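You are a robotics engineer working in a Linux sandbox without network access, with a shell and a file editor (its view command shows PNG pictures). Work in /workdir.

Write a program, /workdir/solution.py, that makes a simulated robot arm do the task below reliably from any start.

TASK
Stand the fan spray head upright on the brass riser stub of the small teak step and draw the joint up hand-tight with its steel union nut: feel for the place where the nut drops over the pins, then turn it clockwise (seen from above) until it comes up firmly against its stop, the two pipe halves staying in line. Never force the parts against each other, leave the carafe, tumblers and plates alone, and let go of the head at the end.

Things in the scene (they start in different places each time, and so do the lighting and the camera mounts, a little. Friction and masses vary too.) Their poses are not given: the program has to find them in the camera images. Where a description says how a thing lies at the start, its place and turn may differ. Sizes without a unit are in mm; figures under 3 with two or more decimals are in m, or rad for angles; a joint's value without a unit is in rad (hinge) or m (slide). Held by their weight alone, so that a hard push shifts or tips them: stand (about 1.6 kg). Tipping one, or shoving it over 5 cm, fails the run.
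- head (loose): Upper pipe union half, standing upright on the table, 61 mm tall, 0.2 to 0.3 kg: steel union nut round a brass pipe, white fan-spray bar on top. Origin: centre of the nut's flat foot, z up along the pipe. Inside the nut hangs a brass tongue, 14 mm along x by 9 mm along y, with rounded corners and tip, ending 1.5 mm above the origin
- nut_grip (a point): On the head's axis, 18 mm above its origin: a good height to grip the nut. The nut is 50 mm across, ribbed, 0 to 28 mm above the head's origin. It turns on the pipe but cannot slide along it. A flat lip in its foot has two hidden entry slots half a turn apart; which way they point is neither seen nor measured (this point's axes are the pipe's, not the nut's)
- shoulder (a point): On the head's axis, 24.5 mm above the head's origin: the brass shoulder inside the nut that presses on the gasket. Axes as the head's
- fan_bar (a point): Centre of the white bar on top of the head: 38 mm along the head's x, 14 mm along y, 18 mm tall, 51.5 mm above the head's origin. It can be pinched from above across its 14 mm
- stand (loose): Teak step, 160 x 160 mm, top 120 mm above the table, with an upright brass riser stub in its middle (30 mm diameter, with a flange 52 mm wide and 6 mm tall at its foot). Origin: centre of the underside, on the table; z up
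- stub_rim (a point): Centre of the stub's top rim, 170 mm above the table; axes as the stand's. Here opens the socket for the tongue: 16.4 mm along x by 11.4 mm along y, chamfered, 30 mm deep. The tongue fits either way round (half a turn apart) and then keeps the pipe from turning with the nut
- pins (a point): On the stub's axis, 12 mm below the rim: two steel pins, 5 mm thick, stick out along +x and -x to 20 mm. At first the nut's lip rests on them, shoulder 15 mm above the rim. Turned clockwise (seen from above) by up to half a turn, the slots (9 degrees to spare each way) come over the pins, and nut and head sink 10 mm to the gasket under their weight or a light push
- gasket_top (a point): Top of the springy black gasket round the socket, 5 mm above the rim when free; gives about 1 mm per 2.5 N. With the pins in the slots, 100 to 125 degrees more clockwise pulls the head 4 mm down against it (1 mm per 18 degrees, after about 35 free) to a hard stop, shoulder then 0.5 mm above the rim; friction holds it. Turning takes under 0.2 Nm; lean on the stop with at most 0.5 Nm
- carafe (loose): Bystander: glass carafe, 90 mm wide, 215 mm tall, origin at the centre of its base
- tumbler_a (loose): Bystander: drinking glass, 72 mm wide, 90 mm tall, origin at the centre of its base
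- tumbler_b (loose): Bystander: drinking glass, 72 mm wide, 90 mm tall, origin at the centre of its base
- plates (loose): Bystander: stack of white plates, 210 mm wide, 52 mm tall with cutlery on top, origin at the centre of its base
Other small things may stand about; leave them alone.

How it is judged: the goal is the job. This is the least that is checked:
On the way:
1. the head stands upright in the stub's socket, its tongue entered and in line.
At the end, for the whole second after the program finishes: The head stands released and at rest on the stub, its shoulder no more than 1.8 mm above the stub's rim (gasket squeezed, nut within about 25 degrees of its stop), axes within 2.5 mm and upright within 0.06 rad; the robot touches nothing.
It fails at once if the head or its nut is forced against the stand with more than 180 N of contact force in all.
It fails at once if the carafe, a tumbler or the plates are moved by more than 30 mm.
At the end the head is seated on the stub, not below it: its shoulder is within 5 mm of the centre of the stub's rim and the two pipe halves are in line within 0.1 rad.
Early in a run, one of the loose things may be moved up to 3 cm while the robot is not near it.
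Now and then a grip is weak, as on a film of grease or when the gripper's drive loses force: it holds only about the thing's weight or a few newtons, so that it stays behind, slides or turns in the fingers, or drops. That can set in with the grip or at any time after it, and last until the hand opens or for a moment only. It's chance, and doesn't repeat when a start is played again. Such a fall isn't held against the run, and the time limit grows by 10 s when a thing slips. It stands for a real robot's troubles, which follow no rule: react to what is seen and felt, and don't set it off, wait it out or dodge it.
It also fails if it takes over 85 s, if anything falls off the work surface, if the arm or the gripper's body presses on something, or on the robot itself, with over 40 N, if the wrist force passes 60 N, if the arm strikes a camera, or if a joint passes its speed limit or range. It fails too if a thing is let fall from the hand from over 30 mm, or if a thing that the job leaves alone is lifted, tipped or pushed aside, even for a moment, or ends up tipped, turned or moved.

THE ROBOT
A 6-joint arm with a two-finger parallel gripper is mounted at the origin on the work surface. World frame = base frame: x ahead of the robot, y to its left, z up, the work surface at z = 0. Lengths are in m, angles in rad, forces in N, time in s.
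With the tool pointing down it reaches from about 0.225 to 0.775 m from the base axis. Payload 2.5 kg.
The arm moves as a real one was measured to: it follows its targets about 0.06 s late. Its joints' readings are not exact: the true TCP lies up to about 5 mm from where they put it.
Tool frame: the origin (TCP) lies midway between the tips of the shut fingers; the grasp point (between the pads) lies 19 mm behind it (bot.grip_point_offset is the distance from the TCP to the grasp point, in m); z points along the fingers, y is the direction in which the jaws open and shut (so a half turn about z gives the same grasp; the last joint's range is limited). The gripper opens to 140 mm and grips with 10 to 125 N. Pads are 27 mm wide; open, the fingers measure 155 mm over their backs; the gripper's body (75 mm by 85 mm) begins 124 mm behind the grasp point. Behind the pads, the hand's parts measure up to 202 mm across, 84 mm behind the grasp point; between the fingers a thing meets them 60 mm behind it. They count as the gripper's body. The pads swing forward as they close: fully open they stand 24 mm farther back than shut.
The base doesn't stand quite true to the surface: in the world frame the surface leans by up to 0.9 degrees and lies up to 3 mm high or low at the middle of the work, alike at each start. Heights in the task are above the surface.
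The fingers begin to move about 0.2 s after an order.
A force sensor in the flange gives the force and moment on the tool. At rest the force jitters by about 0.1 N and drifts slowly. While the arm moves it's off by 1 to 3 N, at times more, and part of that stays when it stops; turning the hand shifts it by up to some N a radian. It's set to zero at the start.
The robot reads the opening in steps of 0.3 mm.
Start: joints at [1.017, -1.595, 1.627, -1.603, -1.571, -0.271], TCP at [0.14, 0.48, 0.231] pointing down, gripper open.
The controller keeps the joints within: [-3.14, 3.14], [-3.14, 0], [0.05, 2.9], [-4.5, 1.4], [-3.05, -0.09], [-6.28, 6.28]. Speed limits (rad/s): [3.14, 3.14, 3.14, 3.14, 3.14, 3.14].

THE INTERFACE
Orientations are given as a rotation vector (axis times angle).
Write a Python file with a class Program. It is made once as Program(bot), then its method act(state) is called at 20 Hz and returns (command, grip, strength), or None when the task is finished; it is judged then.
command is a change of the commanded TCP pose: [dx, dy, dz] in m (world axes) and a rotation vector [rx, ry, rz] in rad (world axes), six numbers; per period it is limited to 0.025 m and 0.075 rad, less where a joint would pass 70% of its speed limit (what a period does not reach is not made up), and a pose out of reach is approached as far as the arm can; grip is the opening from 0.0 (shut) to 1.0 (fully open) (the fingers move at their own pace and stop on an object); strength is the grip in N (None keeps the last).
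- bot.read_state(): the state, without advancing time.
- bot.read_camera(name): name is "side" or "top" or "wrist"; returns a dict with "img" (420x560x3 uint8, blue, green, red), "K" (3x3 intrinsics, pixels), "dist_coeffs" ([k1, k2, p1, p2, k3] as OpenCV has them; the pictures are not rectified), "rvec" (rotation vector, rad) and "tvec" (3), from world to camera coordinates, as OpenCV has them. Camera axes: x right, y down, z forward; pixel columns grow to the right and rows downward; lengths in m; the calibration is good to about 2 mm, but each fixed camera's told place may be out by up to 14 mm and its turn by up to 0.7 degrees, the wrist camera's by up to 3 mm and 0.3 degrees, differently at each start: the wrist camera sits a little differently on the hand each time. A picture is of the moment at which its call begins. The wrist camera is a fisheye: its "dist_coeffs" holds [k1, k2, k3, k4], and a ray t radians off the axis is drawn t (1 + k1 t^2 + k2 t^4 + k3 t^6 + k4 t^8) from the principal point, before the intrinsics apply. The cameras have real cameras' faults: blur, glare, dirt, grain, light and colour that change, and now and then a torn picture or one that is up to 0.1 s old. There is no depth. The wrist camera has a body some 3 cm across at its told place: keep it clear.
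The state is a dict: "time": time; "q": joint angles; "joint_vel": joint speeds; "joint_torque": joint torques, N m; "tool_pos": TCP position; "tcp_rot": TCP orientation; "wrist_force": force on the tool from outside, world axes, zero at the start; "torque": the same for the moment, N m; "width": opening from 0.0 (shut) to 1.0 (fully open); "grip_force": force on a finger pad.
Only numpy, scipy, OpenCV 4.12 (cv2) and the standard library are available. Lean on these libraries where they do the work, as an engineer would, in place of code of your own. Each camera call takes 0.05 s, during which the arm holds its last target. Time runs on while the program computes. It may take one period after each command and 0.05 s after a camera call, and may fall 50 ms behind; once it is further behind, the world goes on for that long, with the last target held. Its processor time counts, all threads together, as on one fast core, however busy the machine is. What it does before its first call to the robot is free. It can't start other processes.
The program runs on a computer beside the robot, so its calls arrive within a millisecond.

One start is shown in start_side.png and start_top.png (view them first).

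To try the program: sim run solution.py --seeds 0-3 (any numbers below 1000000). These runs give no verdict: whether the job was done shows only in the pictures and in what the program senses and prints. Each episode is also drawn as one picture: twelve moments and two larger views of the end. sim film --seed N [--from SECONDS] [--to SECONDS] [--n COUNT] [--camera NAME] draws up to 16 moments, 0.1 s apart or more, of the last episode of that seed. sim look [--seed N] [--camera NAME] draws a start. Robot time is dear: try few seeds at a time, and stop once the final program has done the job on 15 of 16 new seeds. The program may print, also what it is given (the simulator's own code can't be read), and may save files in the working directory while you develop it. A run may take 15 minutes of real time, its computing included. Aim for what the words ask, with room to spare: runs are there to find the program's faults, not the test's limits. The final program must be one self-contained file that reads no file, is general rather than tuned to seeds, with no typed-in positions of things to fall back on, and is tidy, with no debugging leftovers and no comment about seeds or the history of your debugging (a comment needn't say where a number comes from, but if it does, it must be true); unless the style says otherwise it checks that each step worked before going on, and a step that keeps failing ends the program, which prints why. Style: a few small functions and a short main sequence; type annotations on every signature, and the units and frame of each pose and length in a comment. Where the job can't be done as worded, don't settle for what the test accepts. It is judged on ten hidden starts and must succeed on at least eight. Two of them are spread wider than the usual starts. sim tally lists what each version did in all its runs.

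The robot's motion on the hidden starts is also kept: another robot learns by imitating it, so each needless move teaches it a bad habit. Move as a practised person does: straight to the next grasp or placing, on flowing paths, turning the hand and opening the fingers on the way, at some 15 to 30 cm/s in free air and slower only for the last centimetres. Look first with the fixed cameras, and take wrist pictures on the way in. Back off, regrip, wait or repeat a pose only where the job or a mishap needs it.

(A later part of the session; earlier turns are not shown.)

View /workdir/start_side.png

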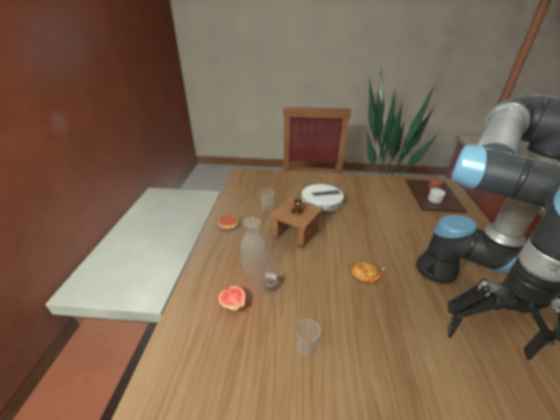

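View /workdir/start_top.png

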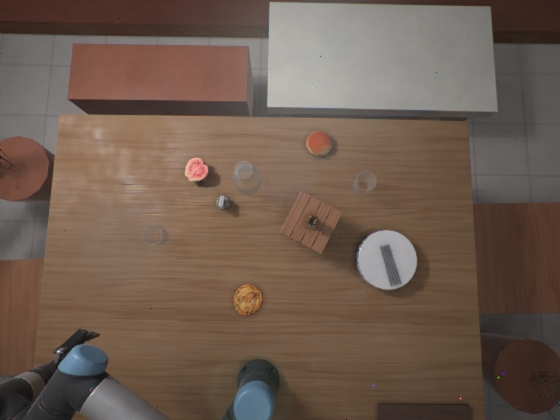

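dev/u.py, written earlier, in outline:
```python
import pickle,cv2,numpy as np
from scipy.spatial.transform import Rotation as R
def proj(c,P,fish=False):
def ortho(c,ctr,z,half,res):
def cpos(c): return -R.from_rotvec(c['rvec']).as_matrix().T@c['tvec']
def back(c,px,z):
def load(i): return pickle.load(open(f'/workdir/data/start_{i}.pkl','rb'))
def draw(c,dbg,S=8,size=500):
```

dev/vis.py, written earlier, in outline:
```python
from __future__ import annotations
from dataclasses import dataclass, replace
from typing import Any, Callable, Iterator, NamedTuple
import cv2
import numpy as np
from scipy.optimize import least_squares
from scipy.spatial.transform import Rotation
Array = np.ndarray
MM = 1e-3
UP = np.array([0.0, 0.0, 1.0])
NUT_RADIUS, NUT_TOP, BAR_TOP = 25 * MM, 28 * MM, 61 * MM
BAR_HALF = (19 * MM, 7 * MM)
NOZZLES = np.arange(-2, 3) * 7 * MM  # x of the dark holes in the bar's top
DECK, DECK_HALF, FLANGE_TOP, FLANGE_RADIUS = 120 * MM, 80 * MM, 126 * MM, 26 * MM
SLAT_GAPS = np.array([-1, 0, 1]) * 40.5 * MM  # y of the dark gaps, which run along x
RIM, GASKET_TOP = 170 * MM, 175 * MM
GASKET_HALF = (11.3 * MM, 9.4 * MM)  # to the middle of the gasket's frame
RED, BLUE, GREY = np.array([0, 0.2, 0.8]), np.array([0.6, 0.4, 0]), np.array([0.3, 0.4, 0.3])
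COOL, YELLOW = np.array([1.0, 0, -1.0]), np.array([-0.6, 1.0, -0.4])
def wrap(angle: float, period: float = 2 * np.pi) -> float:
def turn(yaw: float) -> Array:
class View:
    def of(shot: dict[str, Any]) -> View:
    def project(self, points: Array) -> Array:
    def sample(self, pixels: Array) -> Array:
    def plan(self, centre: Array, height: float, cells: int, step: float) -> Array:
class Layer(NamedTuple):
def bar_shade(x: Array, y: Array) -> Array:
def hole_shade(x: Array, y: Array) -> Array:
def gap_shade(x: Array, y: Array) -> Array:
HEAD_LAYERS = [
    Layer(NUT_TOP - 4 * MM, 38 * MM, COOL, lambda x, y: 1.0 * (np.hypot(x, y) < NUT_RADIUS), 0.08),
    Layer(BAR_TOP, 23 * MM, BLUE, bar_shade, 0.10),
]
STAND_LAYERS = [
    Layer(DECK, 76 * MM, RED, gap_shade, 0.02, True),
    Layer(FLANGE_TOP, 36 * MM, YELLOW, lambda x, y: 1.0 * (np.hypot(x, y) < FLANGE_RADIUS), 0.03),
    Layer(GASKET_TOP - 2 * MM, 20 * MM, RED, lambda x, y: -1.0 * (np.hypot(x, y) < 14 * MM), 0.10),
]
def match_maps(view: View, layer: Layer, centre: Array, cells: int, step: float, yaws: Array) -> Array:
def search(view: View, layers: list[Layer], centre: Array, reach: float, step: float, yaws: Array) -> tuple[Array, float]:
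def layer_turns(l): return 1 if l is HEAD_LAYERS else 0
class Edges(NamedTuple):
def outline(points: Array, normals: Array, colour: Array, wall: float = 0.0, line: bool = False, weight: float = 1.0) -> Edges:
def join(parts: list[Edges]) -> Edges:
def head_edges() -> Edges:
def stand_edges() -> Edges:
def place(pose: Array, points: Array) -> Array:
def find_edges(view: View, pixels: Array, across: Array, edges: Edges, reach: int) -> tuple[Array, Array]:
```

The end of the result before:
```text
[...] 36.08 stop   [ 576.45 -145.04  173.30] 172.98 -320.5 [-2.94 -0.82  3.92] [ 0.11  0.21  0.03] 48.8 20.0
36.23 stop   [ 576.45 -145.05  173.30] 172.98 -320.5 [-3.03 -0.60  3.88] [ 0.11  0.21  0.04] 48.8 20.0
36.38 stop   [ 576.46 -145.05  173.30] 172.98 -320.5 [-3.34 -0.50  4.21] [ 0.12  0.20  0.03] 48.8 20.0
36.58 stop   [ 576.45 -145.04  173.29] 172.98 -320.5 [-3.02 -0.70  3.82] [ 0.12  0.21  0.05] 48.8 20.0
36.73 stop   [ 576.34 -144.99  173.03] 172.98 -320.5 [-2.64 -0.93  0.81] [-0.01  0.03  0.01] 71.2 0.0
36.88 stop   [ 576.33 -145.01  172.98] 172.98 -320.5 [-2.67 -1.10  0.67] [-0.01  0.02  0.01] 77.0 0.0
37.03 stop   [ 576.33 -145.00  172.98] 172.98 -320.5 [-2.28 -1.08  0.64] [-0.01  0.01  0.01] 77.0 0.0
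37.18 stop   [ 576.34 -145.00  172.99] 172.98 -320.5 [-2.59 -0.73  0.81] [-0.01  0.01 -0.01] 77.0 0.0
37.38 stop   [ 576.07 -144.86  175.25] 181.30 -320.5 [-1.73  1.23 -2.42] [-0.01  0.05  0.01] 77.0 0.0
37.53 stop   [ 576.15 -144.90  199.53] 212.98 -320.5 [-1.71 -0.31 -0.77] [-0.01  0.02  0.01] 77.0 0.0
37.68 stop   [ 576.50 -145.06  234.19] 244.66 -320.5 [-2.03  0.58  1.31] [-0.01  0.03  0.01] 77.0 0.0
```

```bash
cd /workdir; cat > dev/e.py <<'E'
from u import *
import sys
log,pics=pickle.load(open(sys.argv[1],'rb'))[:2]
pics=[p for p in pics if len(p['dist_coeffs'])==4]
sel=pics[1:8]+pics[-4:]
cv2.imwrite('/workdir/pics/a.png',grid([cv2.resize((255*(p['img'][180:330,205:355]/255.)**.6).astype(np.uint8),(390,390),interpolation=cv2.INTER_CUBIC) for p in sel],4))
E
python3 dev/e.py data/p2.pkl
```

View /workdir/pics/a.png

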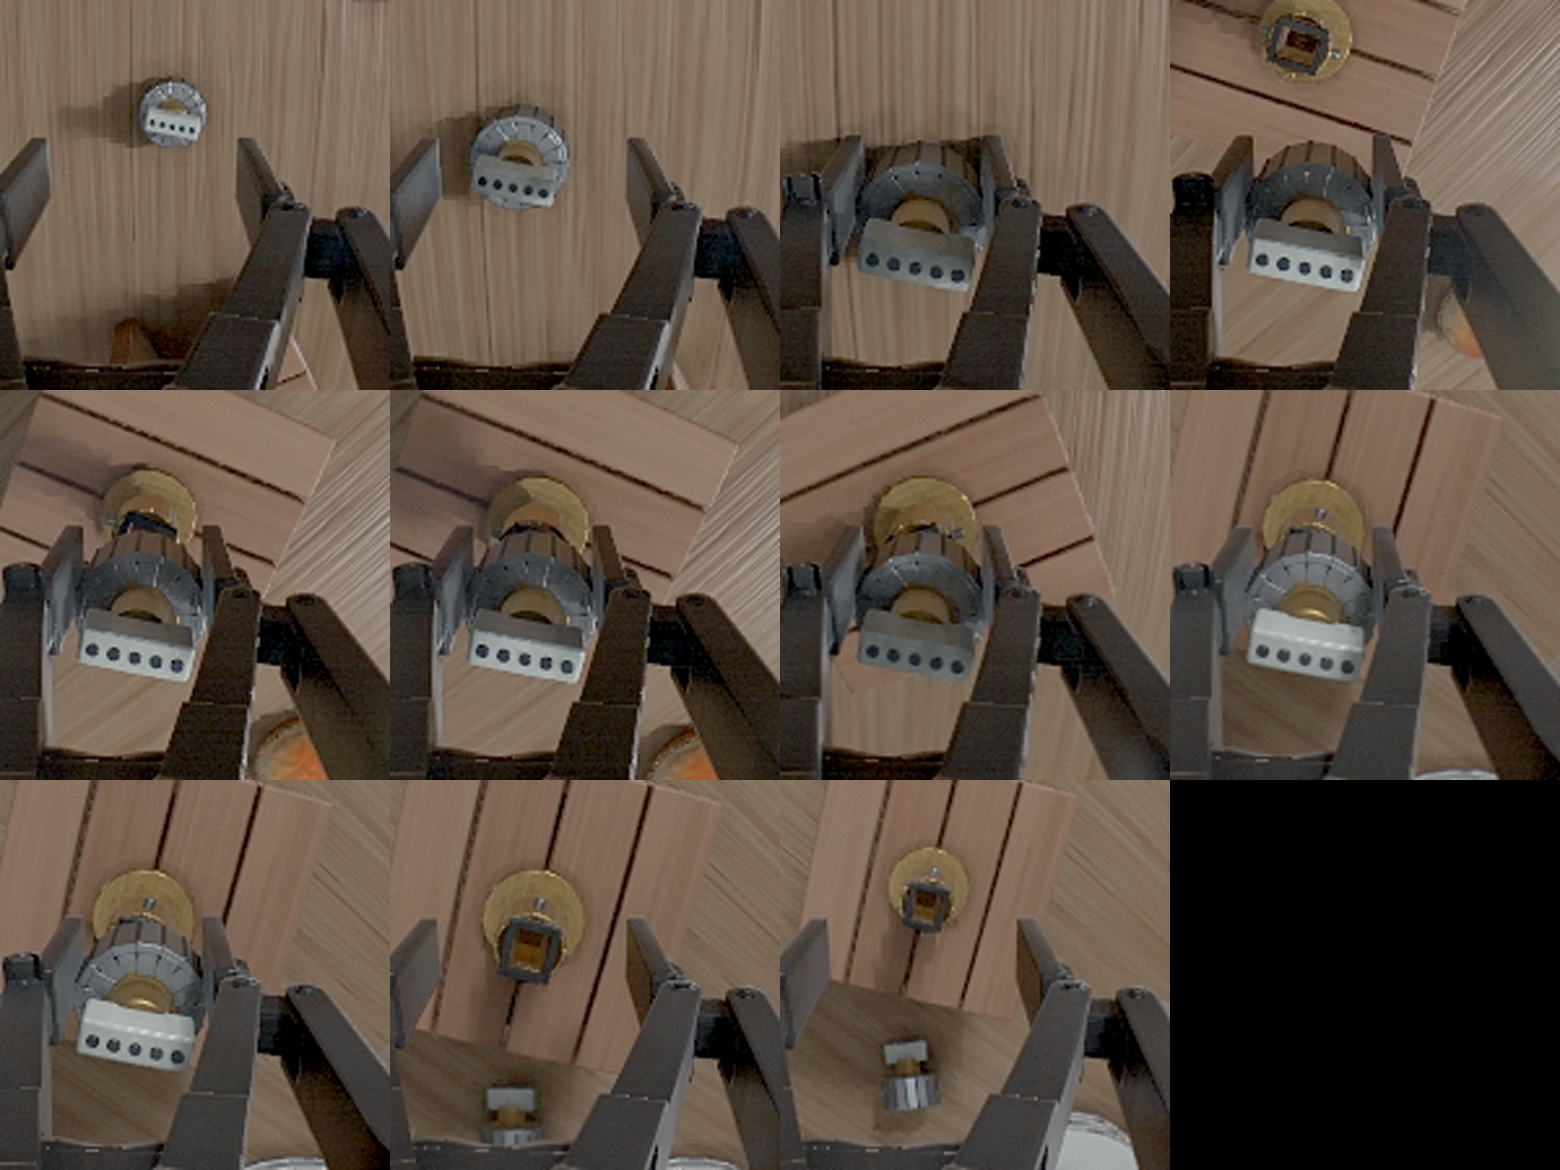

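```bash
cd /workdir; cat > dev/t6.py <<'E'
from u import *
from vis import *
import vis
np.set_printoptions(precision=2,suppress=True,linewidth=200)
def V(c):
    v=View.of(c); r=R.from_rotvec(c['state']['tcp_rot']).as_matrix()
    v.eye=v.eye-turn(np.arctan2(r[1,0],r[0,0]))@np.array([-.0011,.0014,.0014]); return v
p1=pickle.load(open('/workdir/data/p1.pkl','rb'))[1];p2=pickle.load(open('/workdir/data/p2.pkl','rb'))[1]
def tri(rays):
    A=sum(np.eye(3)-np.outer(d,d) for e,d in rays);b=sum((np.eye(3)-np.outer(d,d))@e for e,d in rays);x=np.linalg.solve(A,b)
    return x*1000,np.array([np.linalg.norm(np.cross(x-e,d)) for e,d in rays])*1000
rays=[];ims=[]
for c in p1[:6]+p2[1:4]:
    v=V(c);p,s=search(v,HEAD_LAYERS,np.array([.531,.095,0.003]),.03,.001,np.arange(36)*np.pi/36-np.pi/2)
    p,q=fit(v,HEAD_EDGES,p,np.array([.02,.02,.02,.1]));print(p*1000,s,q);ims.append(draw(c,fit.dbg,size=380))
    d=p[:3]+[0,0,.061]-v.eye;rays.append((v.eye,d/np.linalg.norm(d)))
print(tri(rays),tri(rays[:3]),tri(rays[6:]),tri(rays[:6]))
cv2.imwrite('/workdir/pics/a.png',grid(ims,4))
rays=[]
for c in p1[3:]+p2[4:7]+p2[-2:]:
    v=V(c);p,s=search(v,STAND_LAYERS,np.array([.574,-.146,0.0]),.03,.001,np.radians([24,26,28]))
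    p,q=fit(v,STAND_EDGES,p,np.array([.02,.02,.02,.1]));print(p*1000,s,q)
    d=p[:3]+[0,0,.123]-v.eye;rays.append((v.eye,d/np.linalg.norm(d)))
print(tri(rays),tri(rays[:3]),tri(rays[:6]),tri(rays[6:8]),tri(rays[-2:]))
E
python3 dev/t6.py
```

View /workdir/pics/a.png

```text
[ 531.89   94.43   -2.87 -199.79] 0.7283143997192383 0.868421052631579
[ 531.64   95.63    0.04 -199.  ] 0.6906446218490601 0.8947368421052632
[ 531.48   96.78    3.36 -187.54] 0.6233450174331665 0.7631578947368421
[ 520.86   76.47    4.33 -188.58] 0.7600982189178467 0.7631578947368421
[ 520.12   79.09   -1.83 -190.09] 0.7410901784896851 0.7368421052631579
[ 520.33   78.95   -0.37 -188.91] 0.7041390538215637 0.7631578947368421
[ 531.69   95.35    0.07 -195.75] 0.7165534496307373 0.9210526315789473
[ 522.39   79.07    4.96 -212.05] 0.510257363319397 0.6578947368421053
[  505.6     75.26    -9.77 -1421.87] 0.34822505712509155 0.2631578947368421
(array([523.77,  85.47,  53.38]), array([11.21, 10.96, 10.37,  7.  ,  6.22,  5.91, 11.06, 10.65, 18.44])) (array([531.71,  94.47,  57.89]), array([0.21, 0.2 , 0.18])) (array([527.94, 114.41, 138.54]), array([3.36, 7.42, 7.79])) (array([524.73,  87.01,  39.4 ]), array([7.92, 7.41, 7.06, 7.58, 7.39, 7.47]))
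[ 573.38 -148.35   -3.24  445.77] 0.6180242697397867 0.828125
[ 573.27 -147.87   -2.95  446.86] 0.6072871685028076 0.71875
[ 573.25 -147.99   -4.81  447.73] 0.6068347295125326 0.8125
[ 572.13 -146.03   -1.63  445.92] 0.6277174154917399 0.734375
[ 573.45 -144.53   -0.53  447.08] 0.5956941445668539 0.7109375
[ 575.42 -145.54   -3.26  446.62] 0.545045812924703 0.640625
[ 574.46 -146.19   -2.52  446.37] 0.6147556702295939 0.8359375
[ 575.21 -146.94   -7.35  449.61] 0.4256548484166463 0.6171875
[ 574.19 -146.78   -4.56  448.09] 0.3177962104479472 0.609375
[ 573.01 -146.15   -2.16  447.62] 0.6370471318562826 0.734375
[ 571.8  -147.05   -2.63  445.96] 0.6482232411702474 0.7890625
(array([ 573.43, -145.58,  126.38]), array([1.16, 0.48, 0.24, 0.38, 0.44, 0.72, 0.92, 0.75, 0.78, 0.93, 0.9 ])) (array([ 573.3 , -150.96,  108.93]), array([0.09, 0.1 , 0.08])) (array([ 573.27, -145.55,  127.52]), array([0.93, 0.16, 0.47, 0.33, 0.22, 0.8 ])) (array([ 574.51, -146.2 ,  119.71]), array([0.08, 0.08])) (array([ 567.17, -149.66,   96.74]), array([0.09, 0.09]))
```

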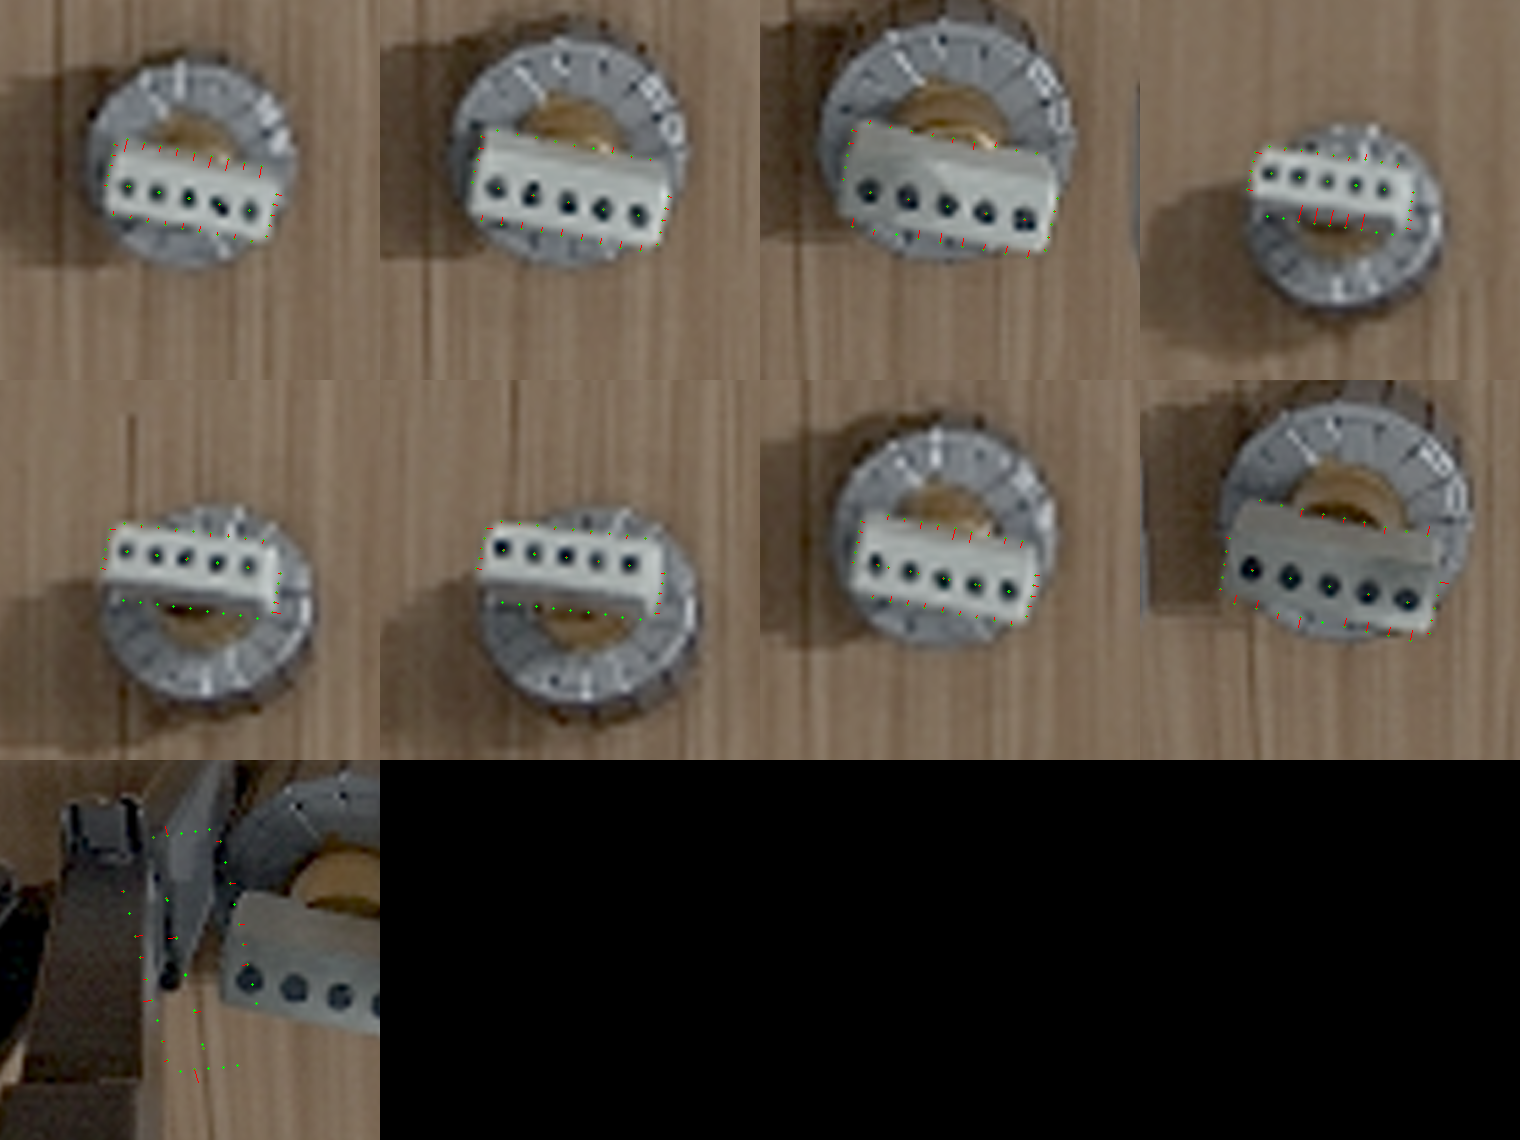

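```bash
cd /workdir; cat > dev/part1.py <<'E'
"""Stand the fan spray head on the riser stub and draw up its union nut.

Lengths are in m, angles in rad, forces in N and moments in Nm. A pose is
[x, y, z, yaw] in the world frame unless a comment says otherwise. The hand
frame has its origin at the TCP, z up, x towards the wrist camera and y along
the jaws.
"""

from __future__ import annotations

from dataclasses import dataclass
from typing import Any, Callable, Generator, NamedTuple, Optional

import cv2
import numpy as np
from scipy.spatial.transform import Rotation

cv2.setNumThreads(1)

Array = np.ndarray
Steps = Generator[None, None, Any]  # yields once per control period
MM, DEG, PERIOD = 1e-3, np.pi / 180, 0.05
X, Y, Z = np.eye(3)

# The head, in m in its own frame.
NUT_RADIUS, NUT_TOP, BAR_TOP = 25 * MM, 28 * MM, 61 * MM
BAR_HALF = (19 * MM, 7 * MM)
NOZZLES = np.arange(-2, 3) * 7 * MM  # x of the dark holes in the bar's top

# The stand, in m in its own frame.
DECK, DECK_HALF, FLANGE_TOP, FLANGE_RADIUS = 120 * MM, 80 * MM, 126 * MM, 26 * MM
SLAT_GAPS = np.array([-1, 0, 1]) * 40.5 * MM  # y of the dark gaps, which run along x
GASKET_TOP = 175 * MM
ON_PINS, ON_GASKET, TIGHT = 160.5 * MM, 150.5 * MM, 146 * MM  # heights of the head's origin

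# Colour contrasts, as weights on (blue, green, red).
RED, BLUE, GREY = np.float32([0, 0.2, 0.8]), np.float32([0.6, 0.4, 0]), np.float32([0.3, 0.4, 0.3])
COOL, YELLOW = np.float32([1, 0, -1]), np.float32([-0.6, 1, -0.4])


class Failure(Exception):
    """A step that cannot be made to work; the text says why."""


# ---------------------------------------------------------------- geometry


def wrap(angle: float, period: float = 2 * np.pi) -> float:
    """The angle brought within half a period of zero."""
    return (angle + period / 2) % period - period / 2


def turn(yaw: float) -> Array:
    """Rotation matrix about z."""
    c, s = np.cos(yaw), np.sin(yaw)
    return np.array([[c, -s, 0], [s, c, 0], [0, 0, 1]])


def place(pose: Array, points: Array) -> Array:
    """World positions of points given in the frame of pose."""
    return points @ turn(pose[3]).T + pose[:3]


def compose(frame: Array, pose: Array) -> Array:
    """The world pose of a pose given in frame."""
    return np.append(place(frame, pose[:3]), frame[3] + pose[3])


def relative(frame: Array, pose: Array) -> Array:
    """A world pose as seen from frame."""
    return np.append((pose[:3] - frame[:3]) @ turn(frame[3]), pose[3] - frame[3])


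def distance(a: Array, b: Array) -> Array:
    """Horizontal distance between points or poses."""
    return np.linalg.norm(a[..., :2] - b[..., :2], axis=-1)


# ---------------------------------------------------------------- pictures


@dataclass
class View:
    """A picture and its camera: x_camera = rot @ (x_world - eye)."""

    img: Array
    intrinsics: Array
    dist: Array
    rot: Array
    eye: Array  # m, world
    hand: Optional[Array] = None  # the hand's pose, if it can hide things from this camera

    @staticmethod
    def of(shot: dict[str, Any]) -> View:
        rot = Rotation.from_rotvec(shot["rvec"]).as_matrix()
        return View(shot["img"] + np.float32(12), shot["K"], shot["dist_coeffs"], rot, -rot.T @ shot["tvec"])

    def project(self, points: Array) -> Array:
        """Pixels (..., 2) of world points (..., 3)."""
        local = (points.reshape(-1, 1, 3) - self.eye) @ self.rot.T
        if len(self.dist) == 4:
            flat = local[..., :2] / np.maximum(local[..., 2:], MM)
            pixels = cv2.fisheye.distortPoints(flat, self.intrinsics, self.dist)
        else:
            pixels = cv2.projectPoints(local, np.zeros(3), np.zeros(3), self.intrinsics, self.dist)[0]
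        return pixels.reshape(*points.shape[:-1], 2)

    def sample(self, pixels: Array) -> Array:
        """Colours at a 2-D grid of pixels."""
        colours = cv2.remap(self.img, np.float32(pixels), None, cv2.INTER_CUBIC, borderMode=cv2.BORDER_REPLICATE)
        return np.maximum(colours, 1)

    def clear(self, points: Array) -> Array:
        """Which world points lie in front of the fingers and of a head held in them."""
        if self.hand is None:
            return np.ones(points.shape[:-1], bool)
        rays = points - self.eye
        at_tips = self.eye + rays * (self.hand[2] - self.eye[2]) / rays[..., 2:]
        x, y, _ = np.moveaxis((at_tips - self.hand[:3]) @ turn(self.hand[3]), -1, 0)
        return (x > 16 * MM - 0.5 * np.clip(np.abs(y) - 40 * MM, 0, 50 * MM)) & (np.hypot(x, y) > 29 * MM)

    def plan(self, centre: Array, cells: int, step: float) -> tuple[Array, Array]:
        """Log colours of the level plane through centre, and where it is clear of the hand.

        Rows run along world x and columns along y: 2 cells + 1 of each, step apart.
        """
        size, knots = 2 * cells + 1, 41
        ticks = ((np.arange(knots + 2) - 0.5) / knots - 0.5) * size * step
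        points = centre + ticks[:, None, None] * X + ticks[:, None] * Y
        coarse = np.float32(np.dstack([self.project(points), self.clear(points)]))
        index = np.float32((np.arange(size) + 0.5) * knots / size + 0.5)
        fine = cv2.remap(coarse, *np.meshgrid(index, index), cv2.INTER_LINEAR)
        return np.log(self.sample(fine[..., :2])), fine[..., 2] > 0.5


class Layer(NamedTuple):
    """A level pattern on a part, for finding it; lengths in m in the part's frame."""

    height: float
    half: float  # half the pattern's width
    colour: Array
    shade: Callable[[Array, Array], Array]  # true at the (x, y) where the colour is high
    floor: float  # contrast below which a match counts for less
    marks: bool = False  # match thin dark marks, not the colour itself
    round: bool = False  # the same at every yaw


def disc(radius: float) -> Callable[[Array, Array], Array]:
    return lambda x, y: np.hypot(x, y) < radius


def nozzles(x: Array, y: Array) -> Array:
    return np.hypot(np.abs(x[..., None] - NOZZLES).min(-1), y) < 2 * MM


def bar(x: Array, y: Array) -> Array:
    return (np.abs(x) < BAR_HALF[0]) & (np.abs(y) < BAR_HALF[1]) & ~nozzles(x, y)


def slat_gaps(x: Array, y: Array) -> Array:
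    gaps = np.abs(y[..., None] - SLAT_GAPS).min(-1) < 1.5 * MM
    return gaps & (np.abs(x) < DECK_HALF) & (np.hypot(x, y) > FLANGE_RADIUS)


NUT = Layer(NUT_TOP - 4 * MM, 38 * MM, COOL, disc(NUT_RADIUS), 0.15, round=True)
BAR = Layer(BAR_TOP, 23 * MM, BLUE, bar, 0.15)
HOLES = Layer(BAR_TOP, 18 * MM, GREY, nozzles, 0.04, marks=True)
SLATS = Layer(DECK, 76 * MM, RED, slat_gaps, 0.02, marks=True)
FLANGE = Layer(FLANGE_TOP, 36 * MM, YELLOW, disc(FLANGE_RADIUS), 0.03, round=True)
GASKET = Layer(GASKET_TOP - 2 * MM, 20 * MM, -RED, disc(14 * MM), 0.10, round=True)


def correlate(view: View, layer: Layer, centre: Array, cells: int, step: float, yaws: Array) -> Array:
    """Normalised correlation [yaw, x, y] of a layer with the picture, for part origins round centre."""
    half = round(layer.half / step)
    colours, clear = view.plan(centre[:3] + layer.height * Z, cells + half, step)
    plane = colours @ layer.colour
    if layer.marks:
        kernel = np.ones((2 * round(3.5 * MM / step) + 1,) * 2)
        plane = np.minimum(cv2.morphologyEx(plane, cv2.MORPH_BLACKHAT, kernel), 0.5)
    plane = (plane - np.median(plane[clear] if clear.any() else plane)) * clear
    size = (2 * half + 1,) * 2
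    variance = (cv2.blur(plane**2, size) - cv2.blur(plane, size) ** 2)[half:-half, half:-half]
    ticks = np.linspace(-half, half, 4 * half + 1) * step
    drawing = cv2.GaussianBlur(np.float32(layer.shade(*np.meshgrid(ticks, ticks, indexing="ij"))), (0, 0), 1.2)
    maps = []
    for yaw in yaws[:1] if layer.round else yaws:
        warp = cv2.getRotationMatrix2D((2 * half, 2 * half), yaw / DEG, 0.5) - [[0, 0, half]] * 2
        pattern = cv2.warpAffine(drawing, warp, size, borderMode=cv2.BORDER_REPLICATE)
        pattern = (pattern - pattern.mean()) / (pattern.std() * pattern.size)
        maps.append(cv2.matchTemplate(plane, pattern, cv2.TM_CCORR))
    return np.array(maps) / np.sqrt(np.maximum(variance, 0) + layer.floor**2)


def search(view: View, layers: list[Layer], centre: Array, reach: float, step: float, yaws: Array) -> tuple[Array, float]:
    """The best matching pose within reach of centre, and its score (1 is perfect)."""
    cells = round(reach / step)
    score = sum(correlate(view, layer, centre, cells, step, yaws) for layer in layers) / len(layers)
    k, row, col = np.unravel_index(score.argmax(), score.shape)
    return np.append(centre[:3] + step * ((row - cells) * X + (col - cells) * Y), yaws[k]), float(score.max())


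class Edges(NamedTuple):
    """Points on a part's outlines, for measuring its pose; lengths in m in the part's frame."""

    points: Array
    normals: Array
    colours: Array  # the contrast that rises along the normal, or dips at a mark
    walls: Array  # a wall this tall hangs from the point; where it is in view, its foot is the outline
    marks: Array
    weights: Array


def outline(points: Array, normals: Array, colour: Array, wall: float = 0, mark: bool = False, weight: float = 1) -> Edges:
    n = len(points)
    vectors = (np.broadcast_to(v, (n, 3)) for v in (normals, colour))
    return Edges(points, *vectors, *(np.full(n, v) for v in (wall, mark, weight)))


def circle(radius: float, height: float, count: int) -> tuple[Array, Array]:
    """Points on a level circle, and their outward normals."""
    normals = np.array([turn(a) @ X for a in np.arange(count) * 2 * np.pi / count])
    return radius * normals + height * Z, normals


def join(parts: list[Edges]) -> Edges:
    return Edges(*map(np.concatenate, zip(*parts)))


def head_edges() -> Edges:
    parts = [outline(np.outer(NOZZLES, X) + BAR_TOP * Z, n, GREY, mark=True, weight=3) for n in (X, Y)]
    parts.append(outline(*circle(NUT_RADIUS, NUT_TOP, 32), -BLUE, weight=0.6))
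    for side in (-1, 1):
        end = side * BAR_HALF[0] * X + BAR_TOP * Z
        parts.append(outline(np.linspace(end - 4 * MM * Y, end + 4 * MM * Y, 4), side * X, -BLUE, 18 * MM, weight=0.4))
    return join(parts)


def stand_edges() -> Edges:
    parts = [outline(*circle(FLANGE_RADIUS, FLANGE_TOP, 60), -4 * YELLOW, FLANGE_TOP - DECK)]
    for y in SLAT_GAPS:
        points = np.linspace([-74 * MM, y, DECK], [74 * MM, y, DECK], 30)
        parts.append(outline(points[distance(points, 0 * X) > FLANGE_RADIUS + 5 * MM], Y, RED, mark=True))
    return join(parts)


def pad_edges() -> Edges:
    """Outlines of the fully open pads as the wrist camera sees them, in the hand frame."""
    parts = []
    for side in (-1, 1):
        face, back = side * 70.5, side * 76.3
        for start, end, normal in (
            ([-10, face, 24], [10, face, 24], -side * Y),
            ([-13, face, 28], [-13, face, 60], -X),
            ([13, back, 28], [13, back, 60], X),
        ):
            parts.append(outline(np.linspace(start, end, 10) * MM, normal, RED))
    return join(parts)


HEAD_EDGES, STAND_EDGES, PAD_EDGES = head_edges(), stand_edges(), pad_edges()


def find_edges(view: View, pixels: Array, across: Array, edges: Edges, reach: int) -> tuple[Array, Array]:
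    """Offset, in units of across, of the strongest edge within reach of each pixel, and its contrast."""
    ticks = np.arange(-2 * reach - 4, 2 * reach + 5) / 2
    grid = pixels[:, None] + ticks[:, None] * across[:, None]
    along = across[:, None, ::-1] * [0.6, -0.6]
    colours = view.sample(grid - along) + view.sample(grid + along)
    shade = np.einsum("ntc,nc->nt", colours / colours.mean(1, keepdims=True), edges.colours)
    shade = cv2.GaussianBlur(shade, (5, 1), 1.0)
    rise = shade[:, 6:-2] - shade[:, 2:-6]
    dip = (shade[:, 8:] + shade[:, :-8]) / 2 - shade[:, 4:-4]
    response = np.where(edges.marks[:, None], dip, rise)
    best = response[:, 1:-1].argmax(1) + 1
    before, peak, after = (response[np.arange(len(best)), best + k] for k in (-1, 0, 1))
    shift = np.clip((after - before) / np.maximum(4 * peak - 2 * before - 2 * after, 1e-6), -1, 1)
    return ticks[4:-4][best] + shift / 2, np.where(peak >= np.maximum(before, after), peak, 0)


def fit(view: View, edges: Edges, guess: Array, spread: Array, reach: int = 3) -> tuple[Array, float]:
    """The pose that lays the edges on the picture, held to guess by spread, and how well they fit (0 to 1).

    The fit is that of the worse of the two kinds of edge, marks and outlines.
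    """
    clear = view.clear(place(guess, edges.points))
    if clear.sum() < 20:
        return guess, 0.0
    edges = Edges(*(column[clear] for column in edges))
    facing = (edges.normals * (relative(guess, np.append(view.eye, 0))[:3] - edges.points)).sum(1) > 0
    points = edges.points - np.outer(edges.walls * facing, Z)
    pose = guess
    for window in (reach, 2, 2):
        pixels = view.project(place(pose, points))
        across = view.project(place(pose, points + 1.2 * MM * edges.normals)) - pixels
        across /= np.minimum(np.linalg.norm(across, axis=1, keepdims=True), 1)
        offsets, contrast = find_edges(view, pixels, across, edges, window)
        moved = np.array([view.project(place(pose + 0.01 * d, points)) - pixels for d in np.diag(spread)])
        slopes = 100 * (moved * across).sum(2).T / (across**2).sum(1, keepdims=True)
        trust = (2 * edges.weights * np.clip(contrast / 0.15, 0, 1)) ** 2
        misses = offsets
        for scale in (2.0, 1.0, 0.6, 0.4, 0.4):
            weighted = slopes.T * trust / (1 + (misses / scale) ** 2)
            change = np.linalg.solve(weighted @ slopes + np.eye(4), weighted @ offsets + (guess - pose) / spread)
            misses = offsets - slopes @ change
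        pose = pose + change * spread
    fit.dbg = (pixels, across, offsets, contrast, misses, edges)
    good = (np.abs(misses) < 0.7) & (contrast > 0.05)
    return pose, min(good[edges.marks == kind].mean() for kind in set(edges.marks))
E
cat > dev/t7.py <<'E'
from u import *
from part1 import *
from dataclasses import replace
import time
np.set_printoptions(precision=2,suppress=True,linewidth=200)
def V(c):
    v=View.of(c); r=R.from_rotvec(c['state']['tcp_rot']).as_matrix();y=np.arctan2(r[1,0],r[0,0])
    v.eye=v.eye-turn(y)@np.array([-.0011,.0014,.0014]); v.hand=np.r_[c['state']['tool_pos'],y];return v
p1=pickle.load(open('/workdir/data/p1.pkl','rb'))[1];p2=pickle.load(open('/workdir/data/p2.pkl','rb'))[1]
ims=[]
for j,c in enumerate(p1[:4]+p2[1:9]):
    v=V(c);h=v.hand;v.hand=None;t=time.process_time()
    g=np.array([.531,.095,0.0]) if j<7 else h[:3]-[0,0,.005]
    p,s=search(v,[NUT,BAR,HOLES],g,.045,.001,np.arange(30)*np.pi/30-np.pi/2)
    p,q=fit(v,HEAD_EDGES,p,np.array([.005,.005,.005,.1]));print(p*1000,relative(h,p)*1000,round(s,2),q,time.process_time()-t);ims.append(draw(c,fit.dbg[:5],size=380))
for c in p1[3:]+p2[4:10]:
    v=V(c);t=time.process_time();p,s=search(v,[SLATS,FLANGE],np.array([.574,-.146,0.0]),.06,.002,np.radians([20,23,26,29,32]))
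    p,q=fit(v,STAND_EDGES,p,np.array([.005,.005,.005,.1]));print(p*1000,s,q,time.process_time()-t);ims.append(draw(c,fit.dbg[:5],size=380))
cv2.imwrite('/workdir/pics/a.png',grid(ims[:12],4));cv2.imwrite('/workdir/pics/b.png',grid(ims[12:],4))
E
python3 dev/t7.py
```

View /workdir/pics/a.png

View /workdir/pics/b.png

```text
[ 531.74   95.56    1.96 -198.75] [  -20.44   -14.34  -248.03 -1769.55] 0.61 0.825 0.04639144099999992
[ 531.5    96.66    3.63 -199.43] [  -19.35   -14.09  -146.37 -1770.25] 0.57 0.725 0.04070527899999998
[ 531.45   97.13    4.48 -190.52] [  -18.87   -14.06   -85.51 -1761.32] 0.53 0.6 0.03494053600000013
[ 520.69   76.78    3.38 -194.86] [  202.59    41.5   -296.62 -1765.66] 0.62 0.775 0.036120916
[ 531.68   95.98    2.47 -203.86] [  -23.99   -13.67  -217.51 -1774.63] 0.58 0.775 0.03512460899999992
[ 522.58   79.88    6.97 -216.74] [  -15.27     9.19   -72.97 -1787.52] 0.47 0.7 0.03762482199999995
[ 532.35   78.51    4.37 -205.2 ] [  -16.43     0.11     0.71 -1775.97] 0.35 0.25 0.041816440999999926
[ 622.52 -184.72  210.85  539.29] [  -15.86    -0.17     1.17 -1797.44] 0.46 0.25 0.039950237
[ 584.68 -154.84  197.34  612.46] [  -15.85    -0.13     1.19 -1793.53] 0.46 0.25 0.0440726709999999
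[ 585.43 -155.62  172.86  698.51] [  -16.76    -0.03    -0.63 -1707.46] 0.47 0.3 0.035938010999999825
[ 575.81 -160.13  174.65 -163.35] [  -16.12    -0.18     1.35 -1791.75] 0.35 0.15 0.02889300699999997
[ 564.03 -157.88  171.25 -943.32] [  -17.89     0.18    -2.04 -1771.74] 0.39 0.25 0.029803234000000067
[ 573.64 -148.57   -4.66  445.69] 0.4690583050251007 0.7142857142857143 0.021759558000000068
[ 572.43 -148.61   -4.11  446.25] 0.346143901348114 0.6923076923076923 0.013965969000000023
[ 585.48 -141.97   -3.31  447.93] 0.26638278365135193 0.08333333333333333 0.022561319000000024
[ 571.51 -146.42   -2.18  446.99] 0.5056576728820801 0.8 0.023137688000000267
[ 574.54 -143.84   -2.28  446.75] 0.5177783966064453 0.575 0.022250219000000016
[ 575.73 -145.58   -2.54  443.  ] 0.34865984320640564 0.6470588235294118 0.02088972999999994
[ 574.   -146.41   -2.87  446.42] 0.5650143027305603 0.8166666666666667 0.021925052999999917
[ 576.01 -146.03   -3.27  445.7 ] 0.3940204977989197 0.8333333333333334 0.021054589000000234
[ 575.55 -146.04   -3.77  446.8 ] 0.33811095356941223 0.85 0.021517710999999995
[ 572.51 -147.4    -3.55  445.98] 0.33391067385673523 0.8636363636363636 0.02172465800000012
[ 572.49 -146.69   -3.09  447.23] 0.34469449520111084 0.6 0.020613906999999987
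[ 571.39 -146.     -1.87  448.57] 0.34888193011283875 0.7142857142857143 0.020908123999999972
```

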